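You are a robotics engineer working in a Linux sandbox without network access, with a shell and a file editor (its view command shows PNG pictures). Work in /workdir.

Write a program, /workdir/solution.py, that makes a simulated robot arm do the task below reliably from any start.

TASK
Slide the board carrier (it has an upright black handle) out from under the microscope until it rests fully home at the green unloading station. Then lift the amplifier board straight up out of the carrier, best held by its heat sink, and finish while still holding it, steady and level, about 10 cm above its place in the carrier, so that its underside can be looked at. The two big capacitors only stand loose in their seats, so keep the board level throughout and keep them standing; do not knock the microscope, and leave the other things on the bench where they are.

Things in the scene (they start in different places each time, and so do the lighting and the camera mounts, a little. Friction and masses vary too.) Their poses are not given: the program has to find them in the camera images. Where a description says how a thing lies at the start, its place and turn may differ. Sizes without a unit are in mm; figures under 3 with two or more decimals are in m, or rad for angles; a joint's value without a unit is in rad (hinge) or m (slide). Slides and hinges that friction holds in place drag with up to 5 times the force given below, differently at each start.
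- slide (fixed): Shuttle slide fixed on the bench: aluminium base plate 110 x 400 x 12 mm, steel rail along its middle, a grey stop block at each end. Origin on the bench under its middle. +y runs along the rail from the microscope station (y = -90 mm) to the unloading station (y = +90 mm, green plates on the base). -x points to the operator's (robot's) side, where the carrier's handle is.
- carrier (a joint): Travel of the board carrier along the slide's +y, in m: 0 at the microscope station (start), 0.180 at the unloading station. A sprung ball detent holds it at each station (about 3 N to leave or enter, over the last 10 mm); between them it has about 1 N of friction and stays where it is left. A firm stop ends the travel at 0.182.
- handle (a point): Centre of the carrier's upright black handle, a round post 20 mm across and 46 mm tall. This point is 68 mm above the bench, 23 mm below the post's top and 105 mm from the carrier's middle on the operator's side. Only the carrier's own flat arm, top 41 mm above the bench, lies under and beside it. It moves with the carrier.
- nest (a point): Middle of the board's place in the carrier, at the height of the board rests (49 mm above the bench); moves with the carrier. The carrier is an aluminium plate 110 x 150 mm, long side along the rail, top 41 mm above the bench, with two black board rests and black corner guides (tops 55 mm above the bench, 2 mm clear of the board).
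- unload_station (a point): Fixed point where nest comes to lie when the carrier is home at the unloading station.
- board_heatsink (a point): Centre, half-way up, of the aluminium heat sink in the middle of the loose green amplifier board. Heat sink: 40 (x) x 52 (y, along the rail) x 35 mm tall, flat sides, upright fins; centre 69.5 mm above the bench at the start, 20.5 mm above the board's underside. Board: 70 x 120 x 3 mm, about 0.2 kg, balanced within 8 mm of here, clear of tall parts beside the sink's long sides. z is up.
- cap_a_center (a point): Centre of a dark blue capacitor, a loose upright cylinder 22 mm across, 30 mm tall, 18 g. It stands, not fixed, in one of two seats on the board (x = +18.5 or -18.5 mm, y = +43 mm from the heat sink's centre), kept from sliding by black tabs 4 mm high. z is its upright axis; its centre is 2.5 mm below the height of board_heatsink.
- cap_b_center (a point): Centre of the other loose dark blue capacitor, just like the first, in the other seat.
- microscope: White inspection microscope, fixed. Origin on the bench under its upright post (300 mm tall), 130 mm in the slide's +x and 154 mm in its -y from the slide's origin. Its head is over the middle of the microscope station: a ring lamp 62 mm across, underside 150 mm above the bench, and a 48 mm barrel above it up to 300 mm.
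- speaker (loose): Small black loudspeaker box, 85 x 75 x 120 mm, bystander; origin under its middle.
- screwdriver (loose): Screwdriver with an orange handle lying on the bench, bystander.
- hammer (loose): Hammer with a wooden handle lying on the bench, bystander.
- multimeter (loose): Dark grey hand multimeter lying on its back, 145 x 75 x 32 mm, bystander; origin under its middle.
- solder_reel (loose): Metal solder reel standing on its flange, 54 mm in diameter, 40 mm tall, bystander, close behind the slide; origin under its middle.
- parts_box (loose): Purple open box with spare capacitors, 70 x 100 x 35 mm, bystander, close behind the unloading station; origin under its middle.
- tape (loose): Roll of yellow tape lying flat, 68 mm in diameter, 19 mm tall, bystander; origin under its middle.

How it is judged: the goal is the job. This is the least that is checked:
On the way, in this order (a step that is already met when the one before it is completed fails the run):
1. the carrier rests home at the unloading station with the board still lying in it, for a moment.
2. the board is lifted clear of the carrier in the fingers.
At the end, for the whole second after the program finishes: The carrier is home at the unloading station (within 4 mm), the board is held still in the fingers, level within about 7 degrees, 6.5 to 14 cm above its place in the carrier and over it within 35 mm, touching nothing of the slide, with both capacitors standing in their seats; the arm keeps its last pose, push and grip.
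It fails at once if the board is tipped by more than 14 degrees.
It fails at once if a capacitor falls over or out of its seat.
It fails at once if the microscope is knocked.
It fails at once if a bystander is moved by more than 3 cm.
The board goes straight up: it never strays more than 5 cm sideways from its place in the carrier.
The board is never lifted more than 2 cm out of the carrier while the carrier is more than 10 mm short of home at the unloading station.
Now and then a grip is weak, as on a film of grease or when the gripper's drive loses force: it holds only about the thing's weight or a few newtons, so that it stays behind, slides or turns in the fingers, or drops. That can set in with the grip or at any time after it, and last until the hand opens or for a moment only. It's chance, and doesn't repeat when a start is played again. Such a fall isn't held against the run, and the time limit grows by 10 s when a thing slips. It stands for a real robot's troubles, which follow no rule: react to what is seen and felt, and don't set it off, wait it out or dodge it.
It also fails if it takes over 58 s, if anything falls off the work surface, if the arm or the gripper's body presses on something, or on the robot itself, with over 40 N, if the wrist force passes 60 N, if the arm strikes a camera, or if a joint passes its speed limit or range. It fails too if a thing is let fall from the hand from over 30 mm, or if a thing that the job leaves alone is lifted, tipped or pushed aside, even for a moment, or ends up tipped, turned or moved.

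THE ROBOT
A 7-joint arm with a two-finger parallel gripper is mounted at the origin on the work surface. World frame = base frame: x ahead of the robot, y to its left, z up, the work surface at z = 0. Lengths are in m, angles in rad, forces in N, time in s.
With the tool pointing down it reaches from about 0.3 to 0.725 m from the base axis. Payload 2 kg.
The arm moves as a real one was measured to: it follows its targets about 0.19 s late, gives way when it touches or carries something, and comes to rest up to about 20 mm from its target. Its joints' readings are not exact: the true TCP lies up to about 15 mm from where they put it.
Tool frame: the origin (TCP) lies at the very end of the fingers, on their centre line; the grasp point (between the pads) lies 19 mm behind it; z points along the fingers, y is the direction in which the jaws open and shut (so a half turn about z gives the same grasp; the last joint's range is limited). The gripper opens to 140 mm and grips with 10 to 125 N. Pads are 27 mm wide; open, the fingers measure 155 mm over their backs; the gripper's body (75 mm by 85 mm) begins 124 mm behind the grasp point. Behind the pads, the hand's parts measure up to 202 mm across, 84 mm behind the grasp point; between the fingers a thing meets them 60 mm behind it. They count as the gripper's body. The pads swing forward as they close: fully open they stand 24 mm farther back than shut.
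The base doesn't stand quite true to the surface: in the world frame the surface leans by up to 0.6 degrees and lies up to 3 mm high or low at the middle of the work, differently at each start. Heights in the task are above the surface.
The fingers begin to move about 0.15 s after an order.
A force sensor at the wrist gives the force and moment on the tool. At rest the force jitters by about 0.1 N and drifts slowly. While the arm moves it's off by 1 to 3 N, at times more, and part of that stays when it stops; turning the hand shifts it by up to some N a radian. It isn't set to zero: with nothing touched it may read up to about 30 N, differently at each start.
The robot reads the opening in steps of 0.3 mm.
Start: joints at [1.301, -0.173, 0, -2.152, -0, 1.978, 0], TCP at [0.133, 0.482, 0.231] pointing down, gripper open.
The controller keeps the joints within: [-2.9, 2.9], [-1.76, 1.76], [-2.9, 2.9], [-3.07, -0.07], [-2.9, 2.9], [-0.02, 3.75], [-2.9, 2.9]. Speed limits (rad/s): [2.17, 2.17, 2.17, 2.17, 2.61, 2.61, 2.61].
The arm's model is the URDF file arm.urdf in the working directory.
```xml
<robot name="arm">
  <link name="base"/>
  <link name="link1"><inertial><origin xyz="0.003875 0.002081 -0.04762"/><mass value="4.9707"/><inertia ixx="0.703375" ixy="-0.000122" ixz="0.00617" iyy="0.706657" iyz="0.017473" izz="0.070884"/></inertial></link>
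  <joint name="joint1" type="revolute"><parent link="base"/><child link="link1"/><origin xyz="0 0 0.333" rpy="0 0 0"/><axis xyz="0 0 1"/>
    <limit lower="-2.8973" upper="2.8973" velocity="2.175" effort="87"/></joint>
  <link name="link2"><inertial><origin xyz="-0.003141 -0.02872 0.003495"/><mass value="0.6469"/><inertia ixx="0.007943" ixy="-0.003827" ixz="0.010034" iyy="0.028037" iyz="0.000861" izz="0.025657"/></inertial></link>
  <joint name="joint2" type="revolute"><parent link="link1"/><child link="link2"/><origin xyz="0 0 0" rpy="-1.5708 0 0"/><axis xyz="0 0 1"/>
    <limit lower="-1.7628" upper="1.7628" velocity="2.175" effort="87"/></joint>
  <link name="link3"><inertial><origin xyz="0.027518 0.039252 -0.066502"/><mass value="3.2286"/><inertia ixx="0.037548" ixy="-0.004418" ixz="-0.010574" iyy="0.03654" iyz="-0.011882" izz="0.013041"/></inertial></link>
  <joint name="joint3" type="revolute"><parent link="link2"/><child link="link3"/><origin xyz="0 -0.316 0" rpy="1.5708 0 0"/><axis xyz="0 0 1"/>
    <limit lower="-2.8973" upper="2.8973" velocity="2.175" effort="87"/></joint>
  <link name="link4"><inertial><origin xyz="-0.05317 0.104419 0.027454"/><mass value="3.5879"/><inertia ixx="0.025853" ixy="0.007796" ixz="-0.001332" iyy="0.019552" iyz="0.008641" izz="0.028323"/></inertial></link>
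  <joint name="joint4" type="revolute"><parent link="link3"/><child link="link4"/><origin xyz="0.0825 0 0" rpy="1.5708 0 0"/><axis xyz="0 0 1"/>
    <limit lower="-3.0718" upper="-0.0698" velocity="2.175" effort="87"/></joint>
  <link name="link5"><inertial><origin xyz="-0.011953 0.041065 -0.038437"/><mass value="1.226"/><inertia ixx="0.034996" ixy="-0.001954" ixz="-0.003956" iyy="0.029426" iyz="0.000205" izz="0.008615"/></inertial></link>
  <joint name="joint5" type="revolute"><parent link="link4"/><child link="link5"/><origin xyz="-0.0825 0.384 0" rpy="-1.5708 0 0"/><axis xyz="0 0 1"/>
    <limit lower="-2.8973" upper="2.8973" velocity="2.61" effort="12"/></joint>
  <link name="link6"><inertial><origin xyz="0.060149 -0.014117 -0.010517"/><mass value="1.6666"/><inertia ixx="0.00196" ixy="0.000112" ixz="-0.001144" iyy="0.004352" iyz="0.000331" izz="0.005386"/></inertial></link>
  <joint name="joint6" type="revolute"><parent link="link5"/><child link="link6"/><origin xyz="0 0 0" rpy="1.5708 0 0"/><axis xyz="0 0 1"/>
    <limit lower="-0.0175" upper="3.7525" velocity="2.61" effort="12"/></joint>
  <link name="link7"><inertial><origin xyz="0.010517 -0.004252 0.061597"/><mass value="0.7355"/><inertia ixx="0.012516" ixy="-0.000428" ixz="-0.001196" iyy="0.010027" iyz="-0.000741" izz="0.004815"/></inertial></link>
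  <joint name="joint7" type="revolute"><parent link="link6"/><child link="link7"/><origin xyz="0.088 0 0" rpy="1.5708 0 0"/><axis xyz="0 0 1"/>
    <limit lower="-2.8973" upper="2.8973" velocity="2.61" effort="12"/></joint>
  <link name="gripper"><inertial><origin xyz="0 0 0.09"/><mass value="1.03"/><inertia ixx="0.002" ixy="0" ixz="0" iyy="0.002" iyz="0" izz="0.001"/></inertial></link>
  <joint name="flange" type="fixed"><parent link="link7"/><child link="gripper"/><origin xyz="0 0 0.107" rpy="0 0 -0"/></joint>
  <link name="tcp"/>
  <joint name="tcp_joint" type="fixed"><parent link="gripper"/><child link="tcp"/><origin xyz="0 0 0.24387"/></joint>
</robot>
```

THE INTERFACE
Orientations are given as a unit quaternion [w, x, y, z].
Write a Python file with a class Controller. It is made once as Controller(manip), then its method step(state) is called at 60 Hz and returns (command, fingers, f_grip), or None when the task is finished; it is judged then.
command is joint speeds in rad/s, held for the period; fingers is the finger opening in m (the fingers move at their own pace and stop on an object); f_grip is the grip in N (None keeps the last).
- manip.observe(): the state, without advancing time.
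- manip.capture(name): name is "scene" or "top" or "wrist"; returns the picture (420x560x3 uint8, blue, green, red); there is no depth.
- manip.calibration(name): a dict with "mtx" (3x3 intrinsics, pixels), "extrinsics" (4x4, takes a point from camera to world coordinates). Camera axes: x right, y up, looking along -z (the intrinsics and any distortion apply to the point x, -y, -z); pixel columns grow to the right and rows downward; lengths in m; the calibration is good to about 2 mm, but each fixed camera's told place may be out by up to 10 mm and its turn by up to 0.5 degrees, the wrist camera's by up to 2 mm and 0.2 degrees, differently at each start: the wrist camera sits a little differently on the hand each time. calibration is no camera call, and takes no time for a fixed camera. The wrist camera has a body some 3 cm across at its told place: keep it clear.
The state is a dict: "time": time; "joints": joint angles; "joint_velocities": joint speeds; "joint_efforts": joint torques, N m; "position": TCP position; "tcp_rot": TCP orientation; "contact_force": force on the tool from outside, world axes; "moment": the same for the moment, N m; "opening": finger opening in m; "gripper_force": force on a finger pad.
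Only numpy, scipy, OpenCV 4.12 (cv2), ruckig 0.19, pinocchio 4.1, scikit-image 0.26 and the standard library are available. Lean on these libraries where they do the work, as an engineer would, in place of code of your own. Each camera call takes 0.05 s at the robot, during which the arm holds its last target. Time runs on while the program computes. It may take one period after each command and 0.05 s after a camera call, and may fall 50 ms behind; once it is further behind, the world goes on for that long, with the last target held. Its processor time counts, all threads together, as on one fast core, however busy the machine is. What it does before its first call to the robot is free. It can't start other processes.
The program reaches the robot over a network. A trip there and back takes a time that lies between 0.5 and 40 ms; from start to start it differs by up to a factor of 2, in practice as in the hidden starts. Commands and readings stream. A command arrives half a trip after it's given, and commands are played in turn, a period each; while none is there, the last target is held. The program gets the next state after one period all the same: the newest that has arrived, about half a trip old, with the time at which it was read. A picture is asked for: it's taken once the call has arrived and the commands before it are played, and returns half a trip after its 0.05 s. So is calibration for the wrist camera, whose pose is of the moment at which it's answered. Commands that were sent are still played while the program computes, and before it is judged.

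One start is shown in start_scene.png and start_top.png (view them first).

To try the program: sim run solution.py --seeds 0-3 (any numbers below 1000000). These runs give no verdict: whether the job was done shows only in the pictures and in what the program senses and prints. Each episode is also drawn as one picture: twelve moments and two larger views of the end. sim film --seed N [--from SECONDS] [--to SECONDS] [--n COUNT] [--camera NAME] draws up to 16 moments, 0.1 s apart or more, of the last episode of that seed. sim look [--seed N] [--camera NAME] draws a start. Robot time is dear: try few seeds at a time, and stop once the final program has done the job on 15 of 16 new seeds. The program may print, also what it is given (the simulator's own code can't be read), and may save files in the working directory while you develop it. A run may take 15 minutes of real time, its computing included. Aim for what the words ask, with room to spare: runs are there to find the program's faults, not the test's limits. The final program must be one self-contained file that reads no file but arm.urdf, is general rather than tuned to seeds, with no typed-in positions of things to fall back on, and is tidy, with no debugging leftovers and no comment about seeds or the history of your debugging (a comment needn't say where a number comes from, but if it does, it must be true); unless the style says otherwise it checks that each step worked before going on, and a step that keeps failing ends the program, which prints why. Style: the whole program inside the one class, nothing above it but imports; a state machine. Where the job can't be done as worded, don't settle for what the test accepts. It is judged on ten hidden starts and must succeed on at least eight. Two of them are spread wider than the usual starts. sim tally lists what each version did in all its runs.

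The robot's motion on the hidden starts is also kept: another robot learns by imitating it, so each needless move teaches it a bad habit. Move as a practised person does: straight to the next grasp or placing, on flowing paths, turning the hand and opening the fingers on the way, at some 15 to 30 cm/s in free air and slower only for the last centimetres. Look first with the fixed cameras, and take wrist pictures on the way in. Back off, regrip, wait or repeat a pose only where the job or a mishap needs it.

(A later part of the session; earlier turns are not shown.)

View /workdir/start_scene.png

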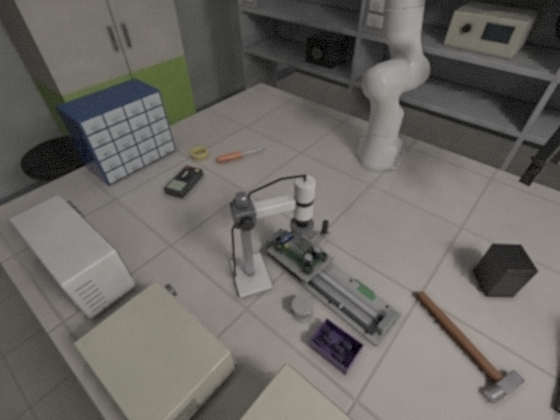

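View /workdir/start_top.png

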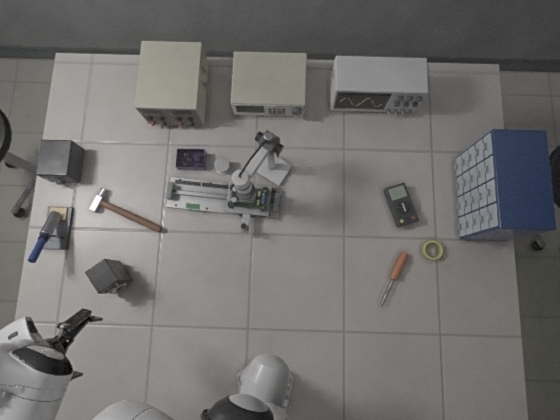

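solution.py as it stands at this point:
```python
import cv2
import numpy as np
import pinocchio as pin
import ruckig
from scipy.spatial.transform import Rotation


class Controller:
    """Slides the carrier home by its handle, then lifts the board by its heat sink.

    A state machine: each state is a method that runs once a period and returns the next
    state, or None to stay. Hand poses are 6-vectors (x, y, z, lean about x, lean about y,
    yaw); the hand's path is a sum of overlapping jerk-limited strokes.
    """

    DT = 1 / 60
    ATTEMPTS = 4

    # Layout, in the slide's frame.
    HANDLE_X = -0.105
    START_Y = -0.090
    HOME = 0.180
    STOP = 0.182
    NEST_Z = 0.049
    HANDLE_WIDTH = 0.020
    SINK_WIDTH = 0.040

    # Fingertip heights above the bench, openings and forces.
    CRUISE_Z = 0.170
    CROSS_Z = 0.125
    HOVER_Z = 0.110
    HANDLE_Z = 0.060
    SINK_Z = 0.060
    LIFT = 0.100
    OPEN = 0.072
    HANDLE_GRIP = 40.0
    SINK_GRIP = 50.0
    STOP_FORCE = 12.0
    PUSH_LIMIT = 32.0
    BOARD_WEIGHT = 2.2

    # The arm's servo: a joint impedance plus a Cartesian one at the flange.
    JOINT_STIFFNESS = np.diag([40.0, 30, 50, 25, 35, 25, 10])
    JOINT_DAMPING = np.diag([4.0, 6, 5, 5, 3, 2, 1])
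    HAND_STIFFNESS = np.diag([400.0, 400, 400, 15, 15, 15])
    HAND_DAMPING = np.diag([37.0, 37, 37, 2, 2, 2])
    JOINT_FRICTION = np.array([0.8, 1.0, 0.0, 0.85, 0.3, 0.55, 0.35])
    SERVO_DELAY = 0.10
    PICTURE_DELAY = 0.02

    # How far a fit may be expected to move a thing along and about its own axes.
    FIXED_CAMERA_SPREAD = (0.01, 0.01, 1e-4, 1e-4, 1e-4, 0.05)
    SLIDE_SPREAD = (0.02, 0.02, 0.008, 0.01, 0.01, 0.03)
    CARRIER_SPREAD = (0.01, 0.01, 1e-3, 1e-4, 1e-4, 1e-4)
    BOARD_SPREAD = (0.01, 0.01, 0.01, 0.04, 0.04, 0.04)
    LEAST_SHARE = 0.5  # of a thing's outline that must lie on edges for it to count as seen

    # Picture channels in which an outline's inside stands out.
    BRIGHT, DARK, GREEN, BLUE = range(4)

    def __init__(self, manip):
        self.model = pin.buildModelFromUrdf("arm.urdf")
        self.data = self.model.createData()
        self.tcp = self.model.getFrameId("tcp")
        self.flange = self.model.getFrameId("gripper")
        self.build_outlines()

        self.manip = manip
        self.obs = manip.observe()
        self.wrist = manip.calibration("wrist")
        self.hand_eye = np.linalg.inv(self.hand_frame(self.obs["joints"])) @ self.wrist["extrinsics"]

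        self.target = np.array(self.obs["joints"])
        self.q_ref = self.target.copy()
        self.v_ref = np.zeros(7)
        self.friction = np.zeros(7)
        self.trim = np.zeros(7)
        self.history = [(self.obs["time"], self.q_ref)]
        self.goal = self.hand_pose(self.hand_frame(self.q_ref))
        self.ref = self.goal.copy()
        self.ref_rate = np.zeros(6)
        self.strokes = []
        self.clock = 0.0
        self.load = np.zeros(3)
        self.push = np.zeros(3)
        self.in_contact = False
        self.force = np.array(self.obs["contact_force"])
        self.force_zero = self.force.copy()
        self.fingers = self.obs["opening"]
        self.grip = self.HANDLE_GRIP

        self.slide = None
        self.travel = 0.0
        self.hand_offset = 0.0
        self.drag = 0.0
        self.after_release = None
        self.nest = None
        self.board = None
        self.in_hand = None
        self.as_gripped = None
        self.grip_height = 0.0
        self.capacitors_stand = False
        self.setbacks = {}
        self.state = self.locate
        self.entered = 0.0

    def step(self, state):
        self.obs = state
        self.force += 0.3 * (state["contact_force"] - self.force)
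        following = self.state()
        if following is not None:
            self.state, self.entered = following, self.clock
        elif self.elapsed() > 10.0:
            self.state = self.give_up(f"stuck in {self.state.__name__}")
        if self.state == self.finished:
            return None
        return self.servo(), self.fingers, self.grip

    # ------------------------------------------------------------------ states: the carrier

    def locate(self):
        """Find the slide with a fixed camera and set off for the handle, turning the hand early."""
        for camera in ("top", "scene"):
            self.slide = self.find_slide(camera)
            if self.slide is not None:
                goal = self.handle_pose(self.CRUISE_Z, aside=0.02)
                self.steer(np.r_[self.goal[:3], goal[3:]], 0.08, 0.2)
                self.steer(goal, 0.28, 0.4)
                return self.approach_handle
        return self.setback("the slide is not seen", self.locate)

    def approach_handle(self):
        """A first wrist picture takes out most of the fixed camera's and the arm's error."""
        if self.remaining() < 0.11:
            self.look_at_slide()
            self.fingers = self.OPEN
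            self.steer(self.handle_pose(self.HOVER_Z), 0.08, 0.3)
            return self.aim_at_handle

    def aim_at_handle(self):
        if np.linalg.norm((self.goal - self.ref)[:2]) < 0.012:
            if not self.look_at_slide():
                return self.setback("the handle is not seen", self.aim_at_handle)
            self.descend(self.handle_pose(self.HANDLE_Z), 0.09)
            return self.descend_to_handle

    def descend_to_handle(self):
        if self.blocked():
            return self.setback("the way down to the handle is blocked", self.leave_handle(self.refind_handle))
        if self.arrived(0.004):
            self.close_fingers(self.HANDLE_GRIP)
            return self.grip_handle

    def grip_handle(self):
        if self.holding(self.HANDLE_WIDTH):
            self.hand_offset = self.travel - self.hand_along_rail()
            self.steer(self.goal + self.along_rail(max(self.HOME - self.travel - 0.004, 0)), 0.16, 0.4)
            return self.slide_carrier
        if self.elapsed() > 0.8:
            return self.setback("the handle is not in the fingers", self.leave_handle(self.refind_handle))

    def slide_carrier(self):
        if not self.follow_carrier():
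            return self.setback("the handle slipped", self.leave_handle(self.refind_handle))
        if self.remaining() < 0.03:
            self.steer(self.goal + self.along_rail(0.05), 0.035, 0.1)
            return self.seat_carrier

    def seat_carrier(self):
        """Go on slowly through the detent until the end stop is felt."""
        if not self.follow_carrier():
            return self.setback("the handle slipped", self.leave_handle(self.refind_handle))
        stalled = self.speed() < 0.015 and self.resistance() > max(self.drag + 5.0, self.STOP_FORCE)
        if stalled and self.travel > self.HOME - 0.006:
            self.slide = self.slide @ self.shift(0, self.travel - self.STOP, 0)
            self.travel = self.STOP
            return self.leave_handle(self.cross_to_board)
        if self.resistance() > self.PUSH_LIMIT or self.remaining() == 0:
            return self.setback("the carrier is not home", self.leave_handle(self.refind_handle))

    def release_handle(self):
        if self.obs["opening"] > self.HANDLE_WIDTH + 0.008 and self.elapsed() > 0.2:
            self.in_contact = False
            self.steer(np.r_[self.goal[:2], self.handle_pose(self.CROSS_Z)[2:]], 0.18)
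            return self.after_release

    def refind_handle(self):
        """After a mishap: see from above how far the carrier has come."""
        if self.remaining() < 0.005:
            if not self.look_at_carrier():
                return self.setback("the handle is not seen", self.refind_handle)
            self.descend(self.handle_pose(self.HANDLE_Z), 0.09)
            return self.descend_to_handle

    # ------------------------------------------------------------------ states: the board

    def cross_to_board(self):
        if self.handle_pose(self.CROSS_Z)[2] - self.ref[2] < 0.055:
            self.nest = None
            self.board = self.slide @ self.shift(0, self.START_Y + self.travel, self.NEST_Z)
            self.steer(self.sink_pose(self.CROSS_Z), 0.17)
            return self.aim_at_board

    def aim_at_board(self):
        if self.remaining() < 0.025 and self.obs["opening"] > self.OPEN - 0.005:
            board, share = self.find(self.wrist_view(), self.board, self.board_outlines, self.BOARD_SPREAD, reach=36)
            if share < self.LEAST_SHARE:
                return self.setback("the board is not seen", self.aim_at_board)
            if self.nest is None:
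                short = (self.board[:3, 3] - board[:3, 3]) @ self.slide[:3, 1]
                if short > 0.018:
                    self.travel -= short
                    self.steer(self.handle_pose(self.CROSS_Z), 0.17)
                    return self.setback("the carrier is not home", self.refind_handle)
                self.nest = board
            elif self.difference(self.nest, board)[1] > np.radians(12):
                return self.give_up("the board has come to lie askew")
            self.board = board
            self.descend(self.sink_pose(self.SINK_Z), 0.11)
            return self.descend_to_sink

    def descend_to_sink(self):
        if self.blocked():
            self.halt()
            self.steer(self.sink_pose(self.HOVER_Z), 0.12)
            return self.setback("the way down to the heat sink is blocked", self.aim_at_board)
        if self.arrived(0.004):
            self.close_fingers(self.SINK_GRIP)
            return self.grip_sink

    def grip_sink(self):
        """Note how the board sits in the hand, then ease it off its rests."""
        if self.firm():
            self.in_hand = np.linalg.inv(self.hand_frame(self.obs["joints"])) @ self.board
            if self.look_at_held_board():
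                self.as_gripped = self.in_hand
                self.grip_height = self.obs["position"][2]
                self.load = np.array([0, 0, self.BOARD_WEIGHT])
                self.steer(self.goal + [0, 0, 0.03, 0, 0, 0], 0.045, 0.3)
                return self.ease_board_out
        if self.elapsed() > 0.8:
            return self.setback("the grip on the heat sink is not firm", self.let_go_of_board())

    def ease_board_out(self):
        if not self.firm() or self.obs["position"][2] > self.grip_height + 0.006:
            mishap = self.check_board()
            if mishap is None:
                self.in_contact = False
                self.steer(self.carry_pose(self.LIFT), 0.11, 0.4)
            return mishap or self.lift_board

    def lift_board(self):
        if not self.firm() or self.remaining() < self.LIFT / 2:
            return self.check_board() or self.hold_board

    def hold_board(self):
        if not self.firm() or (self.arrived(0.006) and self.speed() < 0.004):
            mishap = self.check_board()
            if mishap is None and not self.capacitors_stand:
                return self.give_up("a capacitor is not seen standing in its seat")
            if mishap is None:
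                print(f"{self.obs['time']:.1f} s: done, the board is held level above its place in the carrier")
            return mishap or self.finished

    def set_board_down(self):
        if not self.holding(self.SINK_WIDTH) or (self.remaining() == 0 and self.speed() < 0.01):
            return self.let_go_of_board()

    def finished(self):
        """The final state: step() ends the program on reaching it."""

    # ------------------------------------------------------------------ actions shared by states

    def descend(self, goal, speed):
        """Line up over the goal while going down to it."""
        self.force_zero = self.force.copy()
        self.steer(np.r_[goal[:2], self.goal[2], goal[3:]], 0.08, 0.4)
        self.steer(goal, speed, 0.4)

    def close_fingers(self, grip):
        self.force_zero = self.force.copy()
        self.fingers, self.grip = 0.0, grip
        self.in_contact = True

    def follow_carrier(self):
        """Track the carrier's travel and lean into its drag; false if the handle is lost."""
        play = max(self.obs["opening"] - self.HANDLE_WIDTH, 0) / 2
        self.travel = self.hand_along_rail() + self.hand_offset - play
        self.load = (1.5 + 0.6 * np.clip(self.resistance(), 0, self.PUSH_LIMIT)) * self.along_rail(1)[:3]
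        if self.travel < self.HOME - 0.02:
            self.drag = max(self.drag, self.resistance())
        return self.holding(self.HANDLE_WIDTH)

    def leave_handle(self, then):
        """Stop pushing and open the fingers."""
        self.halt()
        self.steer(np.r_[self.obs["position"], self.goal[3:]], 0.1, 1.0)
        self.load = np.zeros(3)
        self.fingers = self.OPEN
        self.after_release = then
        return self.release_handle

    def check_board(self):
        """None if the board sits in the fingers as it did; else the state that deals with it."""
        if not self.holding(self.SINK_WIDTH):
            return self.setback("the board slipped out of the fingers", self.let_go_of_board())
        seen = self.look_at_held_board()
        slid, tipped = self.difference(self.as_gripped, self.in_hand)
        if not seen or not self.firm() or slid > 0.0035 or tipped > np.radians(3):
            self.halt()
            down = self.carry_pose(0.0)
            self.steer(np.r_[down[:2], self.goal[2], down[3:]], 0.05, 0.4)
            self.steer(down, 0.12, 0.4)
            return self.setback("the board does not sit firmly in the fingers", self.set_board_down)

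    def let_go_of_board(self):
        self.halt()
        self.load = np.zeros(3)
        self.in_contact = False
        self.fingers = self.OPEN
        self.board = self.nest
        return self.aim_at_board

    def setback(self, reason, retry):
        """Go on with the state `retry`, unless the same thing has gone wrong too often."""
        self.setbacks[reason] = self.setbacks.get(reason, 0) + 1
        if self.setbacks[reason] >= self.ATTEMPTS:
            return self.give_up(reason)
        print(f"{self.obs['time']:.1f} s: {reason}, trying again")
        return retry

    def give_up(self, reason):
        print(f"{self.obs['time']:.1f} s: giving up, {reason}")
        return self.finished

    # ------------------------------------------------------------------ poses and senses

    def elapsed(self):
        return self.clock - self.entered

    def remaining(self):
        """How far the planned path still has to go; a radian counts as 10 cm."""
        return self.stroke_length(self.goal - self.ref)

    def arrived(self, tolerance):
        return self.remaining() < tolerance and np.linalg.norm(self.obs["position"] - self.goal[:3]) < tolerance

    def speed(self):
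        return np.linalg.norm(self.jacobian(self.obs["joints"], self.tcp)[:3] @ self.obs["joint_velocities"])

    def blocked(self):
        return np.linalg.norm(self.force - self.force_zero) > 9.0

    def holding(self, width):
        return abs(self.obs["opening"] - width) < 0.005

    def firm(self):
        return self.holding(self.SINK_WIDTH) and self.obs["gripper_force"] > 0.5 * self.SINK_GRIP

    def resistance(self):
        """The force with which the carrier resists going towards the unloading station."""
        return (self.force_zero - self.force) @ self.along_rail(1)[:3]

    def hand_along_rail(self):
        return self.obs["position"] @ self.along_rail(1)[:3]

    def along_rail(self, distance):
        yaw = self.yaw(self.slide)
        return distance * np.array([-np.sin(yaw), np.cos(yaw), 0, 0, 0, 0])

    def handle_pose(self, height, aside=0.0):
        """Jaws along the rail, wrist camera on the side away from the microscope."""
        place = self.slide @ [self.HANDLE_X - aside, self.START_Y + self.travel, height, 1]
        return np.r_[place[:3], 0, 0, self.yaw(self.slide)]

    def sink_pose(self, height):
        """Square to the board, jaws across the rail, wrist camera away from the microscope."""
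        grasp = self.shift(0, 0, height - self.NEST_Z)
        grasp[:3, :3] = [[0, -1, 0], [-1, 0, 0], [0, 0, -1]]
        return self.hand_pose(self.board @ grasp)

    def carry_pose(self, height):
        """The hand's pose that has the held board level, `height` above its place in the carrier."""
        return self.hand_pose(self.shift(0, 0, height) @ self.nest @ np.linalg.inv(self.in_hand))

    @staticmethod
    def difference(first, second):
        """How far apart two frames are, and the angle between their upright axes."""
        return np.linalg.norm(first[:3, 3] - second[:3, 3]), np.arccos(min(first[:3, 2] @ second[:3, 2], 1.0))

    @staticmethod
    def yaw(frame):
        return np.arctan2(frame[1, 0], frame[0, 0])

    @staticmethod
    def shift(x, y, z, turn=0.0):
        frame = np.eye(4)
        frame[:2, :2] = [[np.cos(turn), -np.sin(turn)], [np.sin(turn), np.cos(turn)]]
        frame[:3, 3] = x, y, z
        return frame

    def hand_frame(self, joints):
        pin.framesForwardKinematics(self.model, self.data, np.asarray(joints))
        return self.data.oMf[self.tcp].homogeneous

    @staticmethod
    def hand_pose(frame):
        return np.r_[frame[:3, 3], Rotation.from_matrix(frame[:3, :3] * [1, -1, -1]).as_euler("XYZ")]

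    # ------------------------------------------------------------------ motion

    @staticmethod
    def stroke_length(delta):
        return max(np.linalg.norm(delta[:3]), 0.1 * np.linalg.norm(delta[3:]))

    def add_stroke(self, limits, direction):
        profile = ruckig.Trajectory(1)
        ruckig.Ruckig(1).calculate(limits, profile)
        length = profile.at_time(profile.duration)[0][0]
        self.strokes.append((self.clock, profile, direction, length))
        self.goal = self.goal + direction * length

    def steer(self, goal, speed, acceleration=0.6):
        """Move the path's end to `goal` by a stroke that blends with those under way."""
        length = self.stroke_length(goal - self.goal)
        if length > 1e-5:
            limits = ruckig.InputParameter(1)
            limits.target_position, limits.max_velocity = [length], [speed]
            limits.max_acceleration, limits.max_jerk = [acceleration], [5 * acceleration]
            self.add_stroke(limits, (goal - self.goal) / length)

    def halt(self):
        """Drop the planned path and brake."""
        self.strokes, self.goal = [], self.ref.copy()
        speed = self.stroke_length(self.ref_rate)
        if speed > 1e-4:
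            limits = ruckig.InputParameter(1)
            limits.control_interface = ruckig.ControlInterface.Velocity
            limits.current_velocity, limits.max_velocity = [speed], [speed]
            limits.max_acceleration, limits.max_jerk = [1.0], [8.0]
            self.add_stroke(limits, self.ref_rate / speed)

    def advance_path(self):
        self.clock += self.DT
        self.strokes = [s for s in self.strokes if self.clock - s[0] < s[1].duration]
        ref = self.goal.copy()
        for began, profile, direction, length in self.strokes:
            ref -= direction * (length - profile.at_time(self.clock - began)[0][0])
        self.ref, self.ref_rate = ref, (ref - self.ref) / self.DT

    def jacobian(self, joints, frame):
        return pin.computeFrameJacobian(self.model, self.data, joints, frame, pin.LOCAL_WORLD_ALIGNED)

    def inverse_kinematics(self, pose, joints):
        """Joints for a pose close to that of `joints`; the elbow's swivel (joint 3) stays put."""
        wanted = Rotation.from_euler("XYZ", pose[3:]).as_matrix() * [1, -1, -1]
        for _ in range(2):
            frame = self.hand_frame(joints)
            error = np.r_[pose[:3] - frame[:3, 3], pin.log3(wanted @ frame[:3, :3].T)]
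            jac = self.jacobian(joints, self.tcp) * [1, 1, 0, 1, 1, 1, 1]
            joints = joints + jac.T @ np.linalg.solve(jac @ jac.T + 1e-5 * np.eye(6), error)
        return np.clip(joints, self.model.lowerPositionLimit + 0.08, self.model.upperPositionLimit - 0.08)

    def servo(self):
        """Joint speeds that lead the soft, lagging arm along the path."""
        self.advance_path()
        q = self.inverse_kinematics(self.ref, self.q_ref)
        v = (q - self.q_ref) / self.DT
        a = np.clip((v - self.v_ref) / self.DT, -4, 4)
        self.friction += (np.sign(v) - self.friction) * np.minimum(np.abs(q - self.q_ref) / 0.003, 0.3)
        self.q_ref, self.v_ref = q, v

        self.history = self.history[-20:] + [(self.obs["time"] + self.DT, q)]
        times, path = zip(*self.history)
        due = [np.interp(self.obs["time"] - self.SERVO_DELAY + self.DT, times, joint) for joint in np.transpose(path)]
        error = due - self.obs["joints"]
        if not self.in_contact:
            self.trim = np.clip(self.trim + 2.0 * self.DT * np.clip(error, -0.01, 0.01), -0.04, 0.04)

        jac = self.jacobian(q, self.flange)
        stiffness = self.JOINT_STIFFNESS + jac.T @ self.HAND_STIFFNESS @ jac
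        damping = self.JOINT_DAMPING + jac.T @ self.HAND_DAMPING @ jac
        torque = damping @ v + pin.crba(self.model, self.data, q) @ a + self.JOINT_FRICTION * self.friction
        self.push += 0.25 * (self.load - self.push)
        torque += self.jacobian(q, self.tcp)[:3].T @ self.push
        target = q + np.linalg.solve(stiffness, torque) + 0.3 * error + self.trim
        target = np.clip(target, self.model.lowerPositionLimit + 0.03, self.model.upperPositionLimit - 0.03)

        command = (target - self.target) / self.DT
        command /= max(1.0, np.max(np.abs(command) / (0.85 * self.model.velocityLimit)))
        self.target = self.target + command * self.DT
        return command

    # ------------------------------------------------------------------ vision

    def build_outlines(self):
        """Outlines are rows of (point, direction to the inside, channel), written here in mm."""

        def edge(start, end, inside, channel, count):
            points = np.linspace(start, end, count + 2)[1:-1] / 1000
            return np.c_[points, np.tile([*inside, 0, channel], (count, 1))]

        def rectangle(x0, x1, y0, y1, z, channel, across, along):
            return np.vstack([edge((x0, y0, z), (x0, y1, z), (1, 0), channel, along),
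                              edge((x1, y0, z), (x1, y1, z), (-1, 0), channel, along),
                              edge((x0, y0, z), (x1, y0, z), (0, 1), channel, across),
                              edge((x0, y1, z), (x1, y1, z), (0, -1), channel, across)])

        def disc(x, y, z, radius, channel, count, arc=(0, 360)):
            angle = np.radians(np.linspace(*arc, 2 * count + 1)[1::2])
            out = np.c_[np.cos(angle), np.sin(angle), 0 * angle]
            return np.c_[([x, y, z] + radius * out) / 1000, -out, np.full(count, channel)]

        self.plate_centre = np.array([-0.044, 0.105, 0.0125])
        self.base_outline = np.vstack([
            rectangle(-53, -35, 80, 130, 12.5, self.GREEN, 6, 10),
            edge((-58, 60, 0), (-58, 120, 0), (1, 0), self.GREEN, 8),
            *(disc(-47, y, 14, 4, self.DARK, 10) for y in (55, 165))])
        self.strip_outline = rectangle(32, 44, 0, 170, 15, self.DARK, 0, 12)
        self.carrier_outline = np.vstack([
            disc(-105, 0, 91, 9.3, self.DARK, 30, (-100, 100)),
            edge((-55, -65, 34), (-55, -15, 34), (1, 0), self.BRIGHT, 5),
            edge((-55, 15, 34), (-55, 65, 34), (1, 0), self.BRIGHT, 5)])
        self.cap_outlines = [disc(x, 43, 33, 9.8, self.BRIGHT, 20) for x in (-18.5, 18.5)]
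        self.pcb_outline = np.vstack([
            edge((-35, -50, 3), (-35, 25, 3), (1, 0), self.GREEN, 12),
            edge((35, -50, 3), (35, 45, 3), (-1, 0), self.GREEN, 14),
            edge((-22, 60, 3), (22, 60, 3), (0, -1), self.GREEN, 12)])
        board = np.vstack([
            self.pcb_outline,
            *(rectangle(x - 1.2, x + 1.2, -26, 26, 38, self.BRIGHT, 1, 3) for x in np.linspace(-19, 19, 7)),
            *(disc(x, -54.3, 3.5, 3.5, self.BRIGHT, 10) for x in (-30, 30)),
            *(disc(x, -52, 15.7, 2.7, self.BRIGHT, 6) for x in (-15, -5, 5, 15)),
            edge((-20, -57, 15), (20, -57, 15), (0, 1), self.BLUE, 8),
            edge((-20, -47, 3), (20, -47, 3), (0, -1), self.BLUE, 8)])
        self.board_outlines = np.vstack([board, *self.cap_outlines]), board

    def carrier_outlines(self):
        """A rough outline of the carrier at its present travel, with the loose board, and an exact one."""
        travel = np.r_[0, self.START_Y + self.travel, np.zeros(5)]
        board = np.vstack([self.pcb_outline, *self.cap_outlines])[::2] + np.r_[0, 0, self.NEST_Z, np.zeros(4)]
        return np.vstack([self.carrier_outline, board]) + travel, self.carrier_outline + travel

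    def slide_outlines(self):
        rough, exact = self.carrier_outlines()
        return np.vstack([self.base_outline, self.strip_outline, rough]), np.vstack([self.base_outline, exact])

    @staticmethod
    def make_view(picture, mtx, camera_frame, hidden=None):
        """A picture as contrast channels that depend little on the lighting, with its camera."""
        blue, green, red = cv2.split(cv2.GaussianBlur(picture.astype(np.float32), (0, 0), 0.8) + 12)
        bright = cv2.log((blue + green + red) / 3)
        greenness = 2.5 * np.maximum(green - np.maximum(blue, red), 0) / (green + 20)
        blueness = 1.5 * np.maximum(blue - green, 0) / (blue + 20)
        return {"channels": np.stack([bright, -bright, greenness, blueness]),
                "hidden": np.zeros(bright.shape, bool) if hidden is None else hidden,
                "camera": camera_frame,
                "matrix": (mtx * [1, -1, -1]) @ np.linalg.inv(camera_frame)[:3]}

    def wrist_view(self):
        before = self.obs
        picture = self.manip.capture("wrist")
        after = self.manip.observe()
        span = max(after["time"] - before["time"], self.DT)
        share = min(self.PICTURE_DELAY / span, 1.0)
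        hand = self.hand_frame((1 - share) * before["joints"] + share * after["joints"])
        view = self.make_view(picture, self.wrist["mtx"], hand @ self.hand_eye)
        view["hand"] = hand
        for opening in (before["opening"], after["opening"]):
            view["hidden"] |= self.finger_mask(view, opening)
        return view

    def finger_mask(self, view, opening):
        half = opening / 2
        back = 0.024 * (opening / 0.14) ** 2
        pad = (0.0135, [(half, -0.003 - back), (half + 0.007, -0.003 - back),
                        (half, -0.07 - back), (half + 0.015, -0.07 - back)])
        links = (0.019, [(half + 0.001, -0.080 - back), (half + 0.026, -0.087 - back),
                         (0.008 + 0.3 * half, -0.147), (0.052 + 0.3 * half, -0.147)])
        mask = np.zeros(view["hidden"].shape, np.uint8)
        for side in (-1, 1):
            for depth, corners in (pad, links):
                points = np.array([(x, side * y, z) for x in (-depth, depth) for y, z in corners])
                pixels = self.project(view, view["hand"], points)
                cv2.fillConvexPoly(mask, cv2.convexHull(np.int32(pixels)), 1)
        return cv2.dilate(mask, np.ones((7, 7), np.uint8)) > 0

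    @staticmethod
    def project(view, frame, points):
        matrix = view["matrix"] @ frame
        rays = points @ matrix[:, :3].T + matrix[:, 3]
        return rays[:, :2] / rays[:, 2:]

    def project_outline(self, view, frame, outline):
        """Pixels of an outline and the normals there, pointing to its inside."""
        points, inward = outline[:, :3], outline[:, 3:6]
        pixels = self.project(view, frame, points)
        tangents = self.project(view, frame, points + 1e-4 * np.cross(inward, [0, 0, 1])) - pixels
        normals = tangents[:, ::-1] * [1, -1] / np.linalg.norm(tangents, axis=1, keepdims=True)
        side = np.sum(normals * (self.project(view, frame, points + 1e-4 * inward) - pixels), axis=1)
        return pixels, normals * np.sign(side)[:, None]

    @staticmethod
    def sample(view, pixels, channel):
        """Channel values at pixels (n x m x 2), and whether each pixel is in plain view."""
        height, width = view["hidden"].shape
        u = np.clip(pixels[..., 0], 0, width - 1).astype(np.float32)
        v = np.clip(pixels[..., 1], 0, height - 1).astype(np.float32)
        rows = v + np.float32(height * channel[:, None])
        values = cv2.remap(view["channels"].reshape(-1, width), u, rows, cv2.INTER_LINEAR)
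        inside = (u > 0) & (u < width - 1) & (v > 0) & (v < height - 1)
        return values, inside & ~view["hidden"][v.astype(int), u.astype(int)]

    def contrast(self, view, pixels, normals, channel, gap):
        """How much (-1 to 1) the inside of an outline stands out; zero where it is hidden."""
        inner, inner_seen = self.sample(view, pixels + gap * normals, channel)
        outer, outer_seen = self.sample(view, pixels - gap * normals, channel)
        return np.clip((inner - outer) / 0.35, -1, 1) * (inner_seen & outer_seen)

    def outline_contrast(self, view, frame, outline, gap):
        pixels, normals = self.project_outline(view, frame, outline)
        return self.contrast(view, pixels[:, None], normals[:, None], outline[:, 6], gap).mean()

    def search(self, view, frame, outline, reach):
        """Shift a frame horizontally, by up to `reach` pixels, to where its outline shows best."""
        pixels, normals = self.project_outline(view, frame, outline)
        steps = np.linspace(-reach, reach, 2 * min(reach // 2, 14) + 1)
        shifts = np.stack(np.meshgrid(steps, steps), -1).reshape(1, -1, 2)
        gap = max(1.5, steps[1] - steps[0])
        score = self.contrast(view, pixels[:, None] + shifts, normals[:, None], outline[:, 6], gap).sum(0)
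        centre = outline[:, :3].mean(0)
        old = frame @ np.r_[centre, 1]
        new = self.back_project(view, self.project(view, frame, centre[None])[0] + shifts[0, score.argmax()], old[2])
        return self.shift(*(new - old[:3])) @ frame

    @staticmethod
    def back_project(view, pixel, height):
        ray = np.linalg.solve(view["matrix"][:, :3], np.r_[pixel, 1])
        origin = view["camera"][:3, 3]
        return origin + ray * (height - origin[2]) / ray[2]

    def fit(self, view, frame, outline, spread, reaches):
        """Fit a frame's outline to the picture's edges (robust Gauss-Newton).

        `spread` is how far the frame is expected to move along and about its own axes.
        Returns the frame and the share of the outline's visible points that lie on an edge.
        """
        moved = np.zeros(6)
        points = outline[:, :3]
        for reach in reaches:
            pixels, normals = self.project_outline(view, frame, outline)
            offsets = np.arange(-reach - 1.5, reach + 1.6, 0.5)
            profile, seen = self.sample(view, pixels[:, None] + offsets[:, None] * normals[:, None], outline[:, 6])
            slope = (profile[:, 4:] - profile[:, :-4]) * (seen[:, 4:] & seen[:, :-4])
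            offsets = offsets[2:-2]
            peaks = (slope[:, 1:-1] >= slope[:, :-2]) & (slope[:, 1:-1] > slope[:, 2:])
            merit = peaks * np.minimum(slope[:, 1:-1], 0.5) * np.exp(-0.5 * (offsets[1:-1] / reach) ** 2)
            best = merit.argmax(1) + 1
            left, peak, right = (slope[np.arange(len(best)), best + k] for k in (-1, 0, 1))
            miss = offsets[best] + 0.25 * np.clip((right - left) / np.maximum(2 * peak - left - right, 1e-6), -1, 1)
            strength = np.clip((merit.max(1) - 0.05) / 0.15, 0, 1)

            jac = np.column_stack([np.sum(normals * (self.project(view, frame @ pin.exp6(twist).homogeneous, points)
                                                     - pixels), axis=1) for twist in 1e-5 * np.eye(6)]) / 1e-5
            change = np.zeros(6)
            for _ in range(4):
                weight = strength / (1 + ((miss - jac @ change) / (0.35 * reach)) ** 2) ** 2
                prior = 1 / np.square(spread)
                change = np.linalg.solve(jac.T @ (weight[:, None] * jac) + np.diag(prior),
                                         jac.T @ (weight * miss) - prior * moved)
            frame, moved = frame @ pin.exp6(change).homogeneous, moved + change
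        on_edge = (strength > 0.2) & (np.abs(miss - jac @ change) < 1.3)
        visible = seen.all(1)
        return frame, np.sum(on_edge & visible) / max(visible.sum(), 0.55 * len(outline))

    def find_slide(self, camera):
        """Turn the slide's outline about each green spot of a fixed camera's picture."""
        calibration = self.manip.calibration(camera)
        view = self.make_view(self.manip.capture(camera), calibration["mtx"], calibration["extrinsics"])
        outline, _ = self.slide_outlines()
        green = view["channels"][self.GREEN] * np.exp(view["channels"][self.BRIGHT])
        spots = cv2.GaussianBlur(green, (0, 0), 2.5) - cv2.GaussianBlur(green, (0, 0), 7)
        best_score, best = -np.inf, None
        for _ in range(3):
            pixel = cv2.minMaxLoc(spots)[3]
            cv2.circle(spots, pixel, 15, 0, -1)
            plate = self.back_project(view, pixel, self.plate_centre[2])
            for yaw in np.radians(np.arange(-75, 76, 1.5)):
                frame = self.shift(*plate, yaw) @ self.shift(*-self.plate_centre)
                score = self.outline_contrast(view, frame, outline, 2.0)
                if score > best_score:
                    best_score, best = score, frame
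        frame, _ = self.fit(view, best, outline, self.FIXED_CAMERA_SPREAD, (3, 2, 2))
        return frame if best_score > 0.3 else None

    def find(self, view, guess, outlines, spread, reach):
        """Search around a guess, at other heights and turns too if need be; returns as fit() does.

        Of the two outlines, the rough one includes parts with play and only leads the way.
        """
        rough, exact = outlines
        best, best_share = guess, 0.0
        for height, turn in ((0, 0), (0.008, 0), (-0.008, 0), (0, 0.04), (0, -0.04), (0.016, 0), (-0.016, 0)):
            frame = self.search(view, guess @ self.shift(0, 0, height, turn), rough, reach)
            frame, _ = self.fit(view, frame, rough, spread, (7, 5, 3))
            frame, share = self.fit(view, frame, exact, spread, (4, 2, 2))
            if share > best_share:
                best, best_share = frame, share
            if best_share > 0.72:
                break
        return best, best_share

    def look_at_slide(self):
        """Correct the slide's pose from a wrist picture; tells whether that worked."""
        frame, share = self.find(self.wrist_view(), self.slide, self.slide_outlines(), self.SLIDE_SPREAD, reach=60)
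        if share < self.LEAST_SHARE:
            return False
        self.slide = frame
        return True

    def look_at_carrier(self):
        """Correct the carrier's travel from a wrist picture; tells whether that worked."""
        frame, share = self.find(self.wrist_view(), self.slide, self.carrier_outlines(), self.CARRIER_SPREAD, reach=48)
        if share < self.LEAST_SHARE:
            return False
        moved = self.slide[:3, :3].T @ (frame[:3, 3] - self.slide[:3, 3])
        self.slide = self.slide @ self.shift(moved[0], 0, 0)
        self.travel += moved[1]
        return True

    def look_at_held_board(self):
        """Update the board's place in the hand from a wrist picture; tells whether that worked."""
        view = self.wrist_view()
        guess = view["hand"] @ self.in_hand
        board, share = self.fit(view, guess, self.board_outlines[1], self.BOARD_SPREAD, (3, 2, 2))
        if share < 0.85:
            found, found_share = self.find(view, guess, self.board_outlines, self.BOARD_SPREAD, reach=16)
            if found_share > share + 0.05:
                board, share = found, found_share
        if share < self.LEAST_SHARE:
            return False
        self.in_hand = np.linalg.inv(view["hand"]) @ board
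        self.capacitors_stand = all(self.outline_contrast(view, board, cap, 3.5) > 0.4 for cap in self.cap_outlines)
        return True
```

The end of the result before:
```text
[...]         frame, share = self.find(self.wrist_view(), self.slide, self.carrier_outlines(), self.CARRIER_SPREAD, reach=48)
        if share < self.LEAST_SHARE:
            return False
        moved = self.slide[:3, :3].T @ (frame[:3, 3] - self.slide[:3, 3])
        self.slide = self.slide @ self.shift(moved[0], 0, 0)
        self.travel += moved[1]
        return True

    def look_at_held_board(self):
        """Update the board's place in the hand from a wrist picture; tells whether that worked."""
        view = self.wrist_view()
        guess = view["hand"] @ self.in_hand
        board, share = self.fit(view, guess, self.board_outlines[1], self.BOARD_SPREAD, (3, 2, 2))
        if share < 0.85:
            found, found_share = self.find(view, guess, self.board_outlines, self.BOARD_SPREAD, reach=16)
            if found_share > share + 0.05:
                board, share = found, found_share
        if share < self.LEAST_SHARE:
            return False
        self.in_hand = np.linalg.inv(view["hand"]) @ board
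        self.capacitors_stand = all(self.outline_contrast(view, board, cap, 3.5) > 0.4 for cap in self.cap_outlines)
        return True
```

```bash
cd /workdir; python - <<'E'
s=open('solution.py').read()
def rep(a,b,n=1):
    global s
    assert s.count(a)==n,a
    s=s.replace(a,b)
rep("camera_frame, hidden=None)","camera_frame)")
rep("np.zeros(bright.shape, bool) if hidden is None else hidden","np.zeros(bright.shape, bool)")
rep('''                self.steer(np.r_[self.goal[:3], goal[3:]], 0.08, 0.2)
                self.steer(goal, 0.28, 0.4)
''','''                turned = np.r_[self.goal[:3], goal[3:]]
                pace = self.stroke_length(turned - self.goal) / self.stroke_length(goal - turned)
                self.steer(turned, np.clip(0.4 * pace, 0.05, 0.16), 0.25)
                self.steer(goal, 0.28, 0.4)
''')
rep('''        if share < 0.85:
''','''        if share < 0.88 * self.held_share:
''')
rep('''        self.in_hand = np.linalg.inv(view["hand"]) @ board
''','''        self.in_hand, self.held_share = np.linalg.inv(view["hand"]) @ board, share
''')
rep('''@ self.board
            if self.look_at_held_board():''','''@ self.board
            self.held_share = 1.0
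            if self.look_at_held_board():''')
rep('''        slid, tipped = self.difference(self.as_gripped, self.in_hand)
        if not seen or not self.firm() or slid > 0.0035 or tipped > np.radians(3):
''','''        x, y, sag = self.in_hand[:3, 3] - self.as_gripped[:3, 3]
        moved = max(np.hypot(x, y), sag) > 0.0035 or self.tilt(self.as_gripped, self.in_hand) > np.radians(3)
        if moved or not seen or not self.firm():
''')
rep("self.difference(self.nest, board)[1]","self.tilt(self.nest, board)")
rep('''    def difference(first, second):
        """How far apart two frames are, and the angle between their upright axes."""
        return np.linalg.norm(first[:3, 3] - second[:3, 3]), np.arccos(min(first[:3, 2] @ second[:3, 2], 1.0))
''','''    def tilt(first, second):
        """The angle between two frames' z axes."""
        return np.arccos(min(first[:3, 2] @ second[:3, 2], 1.0))
''')
a=s.index("        self.target = np.array(self.obs");b=s.index("    def step(self")
s=s[:a]+'''        # The planned path.
        self.goal = self.hand_pose(self.hand_frame(self.obs["joints"]))
        self.ref = self.goal.copy()
        self.ref_rate = np.zeros(6)
        self.strokes = []
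        self.clock = 0.0
        self.fingers = self.obs["opening"]
        self.grip = self.HANDLE_GRIP

        # The servo.
        self.target = np.array(self.obs["joints"])
        self.q_ref = self.target.copy()
        self.v_ref = np.zeros(7)
        self.history = [(self.obs["time"], self.q_ref)]
        self.friction = np.zeros(7)  # -1 to 1: the way each joint last moved
        self.trim = np.zeros(7)  # integral term, frozen while in contact
        self.in_contact = False
        self.load = np.zeros(3)  # force the hand is expected to exert
        self.push = np.zeros(3)  # the same, smoothed
        self.force = np.array(self.obs["contact_force"])
        self.force_zero = self.force.copy()

        # What is known of the scene; frames are 4x4 matrices.
        self.slide = None
        self.travel = 0.0
        self.hand_offset = 0.0  # travel less the hand's place along the rail
        self.drag = 0.0  # most the carrier has resisted on its way
        self.nest = None  # the board as it first lay at the unloading station
        self.board = None
        self.in_hand = None  # the board in the hand's frame
        self.as_gripped = None
        self.held_share = 1.0
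        self.grip_height = 0.0
        self.capacitors_stand = False

        self.state = self.locate
        self.entered = 0.0
        self.after_release = None
        self.setbacks = {}

'''+s[b:]
rep("            self.nest = None\n            self.board = self.slide","            self.board = self.slide")
rep('''    def finger_mask(self, view, opening):
''','''    def finger_mask(self, view, opening):
        """Pixels hidden by the fingers: prisms given by half depth and (y, z) corners in the tool frame."""
''')
rep('''    def wrist_view(self):
''','''    def wrist_view(self):
        """Take a wrist picture; the camera's pose comes from the joint readings around that moment."""
''')
rep('''        share = min(self.PICTURE_DELAY / span, 1.0)
        hand = self.hand_frame((1 - share) * before["joints"] + share * after["joints"])''','''        blend = min(self.PICTURE_DELAY / span, 1.0)
        hand = self.hand_frame((1 - blend) * before["joints"] + blend * after["joints"])''')
rep('''written here in mm."""''','''written here in mm.

        The base's are in the slide's frame. The carrier's are from the bench under its middle,
        the board's from the middle of its underside.
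        """''')
open('solution.py','w').write(s)
E
python -m pyflakes solution.py 2>/dev/null; awk 'length>120' solution.py; sim run solution.py --seeds 100-107
cat > dev/ends.py <<'E'
import cv2,sys,glob,numpy as np,os
L=[]
for s in sys.argv[1:]:
    f=max(glob.glob(f'/workdir/pics/film_*_{s}.png'),key=os.path.getmtime);im=cv2.imread(f)[675:];im=np.hstack([im[:,80:520],im[:,640:1160]]);cv2.putText(im,s,(5,30),0,1,(0,0,255),2);L.append(im)
cv2.imwrite('/workdir/dev/E.png',np.vstack([np.hstack(L[i:i+2]) for i in range(0,len(L),2)]))
E
python dev/ends.py $(seq 100 107)
```

View /workdir/dev/E.png

```text
seed 100: ran (14.39 s, 0.07 s of it while the program computed)
  peaks (forces smoothed over 0.04 s; joint_speed as a share of its limit): {'wrist_N': 15.86, 'joint_speed': 0.63}
  printed:
    9.6 s: the board does not sit firmly in the fingers, trying again
    13.0 s: done, the board is held level above its place in the carrier
seed 101: ran (12.95 s, 0.05 s of it while the program computed)
  peaks (forces smoothed over 0.04 s; joint_speed as a share of its limit): {'wrist_N': 15.57, 'joint_speed': 0.67}
  printed:
    11.6 s: done, the board is held level above its place in the carrier
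seed 102: ran (12.5 s)
  peaks (forces smoothed over 0.04 s; joint_speed as a share of its limit): {'wrist_N': 16.47, 'joint_speed': 0.64}
  printed:
    11.1 s: done, the board is held level above its place in the carrier
seed 103: ran (13.47 s, 0.07 s of it while the program computed)
  peaks (forces smoothed over 0.04 s; joint_speed as a share of its limit): {'wrist_N': 16.23, 'joint_speed': 0.73}
  printed:
    12.1 s: done, the board is held level above its place in the carrier
seed 104: ran (12.72 s)
  peaks (forces smoothed over 0.04 s; joint_speed as a share of its limit): {'wrist_N': 16.07, 'joint_speed': 0.64}
  printed:
    11.3 s: done, the board is held level above its place in the carrier
seed 105: ran (12.63 s)
  peaks (forces smoothed over 0.04 s; joint_speed as a share of its limit): {'wrist_N': 15.56, 'joint_speed': 0.66}
  printed:
    11.3 s: done, the board is held level above its place in the carrier
seed 106: ran (13.18 s, 0.07 s of it while the program computed)
  peaks (forces smoothed over 0.04 s; joint_speed as a share of its limit): {'wrist_N': 15.48, 'joint_speed': 0.67}
  printed:
    11.8 s: done, the board is held level above its place in the carrier
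seed 107: ran (14.57 s, 0.05 s of it while the program computed)
  peaks (forces smoothed over 0.04 s; joint_speed as a share of its limit): {'wrist_N': 15.93, 'joint_speed': 0.68}
  printed:
    10.1 s: the board does not sit firmly in the fingers, trying again
    13.2 s: done, the board is held level above its place in the carrier
seed 100 drawn, picture: /workdir/pics/film_24_100.png
seed 101 drawn, picture: /workdir/pics/film_24_101.png
seed 102 drawn, picture: /workdir/pics/film_24_102.png
seed 103 drawn, picture: /workdir/pics/film_24_103.png
seed 104 drawn, picture: /workdir/pics/film_24_104.png
seed 105 drawn, picture: /workdir/pics/film_24_105.png
seed 106 drawn, picture: /workdir/pics/film_24_106.png
seed 107 drawn, picture: /workdir/pics/film_24_107.png
8 run
```

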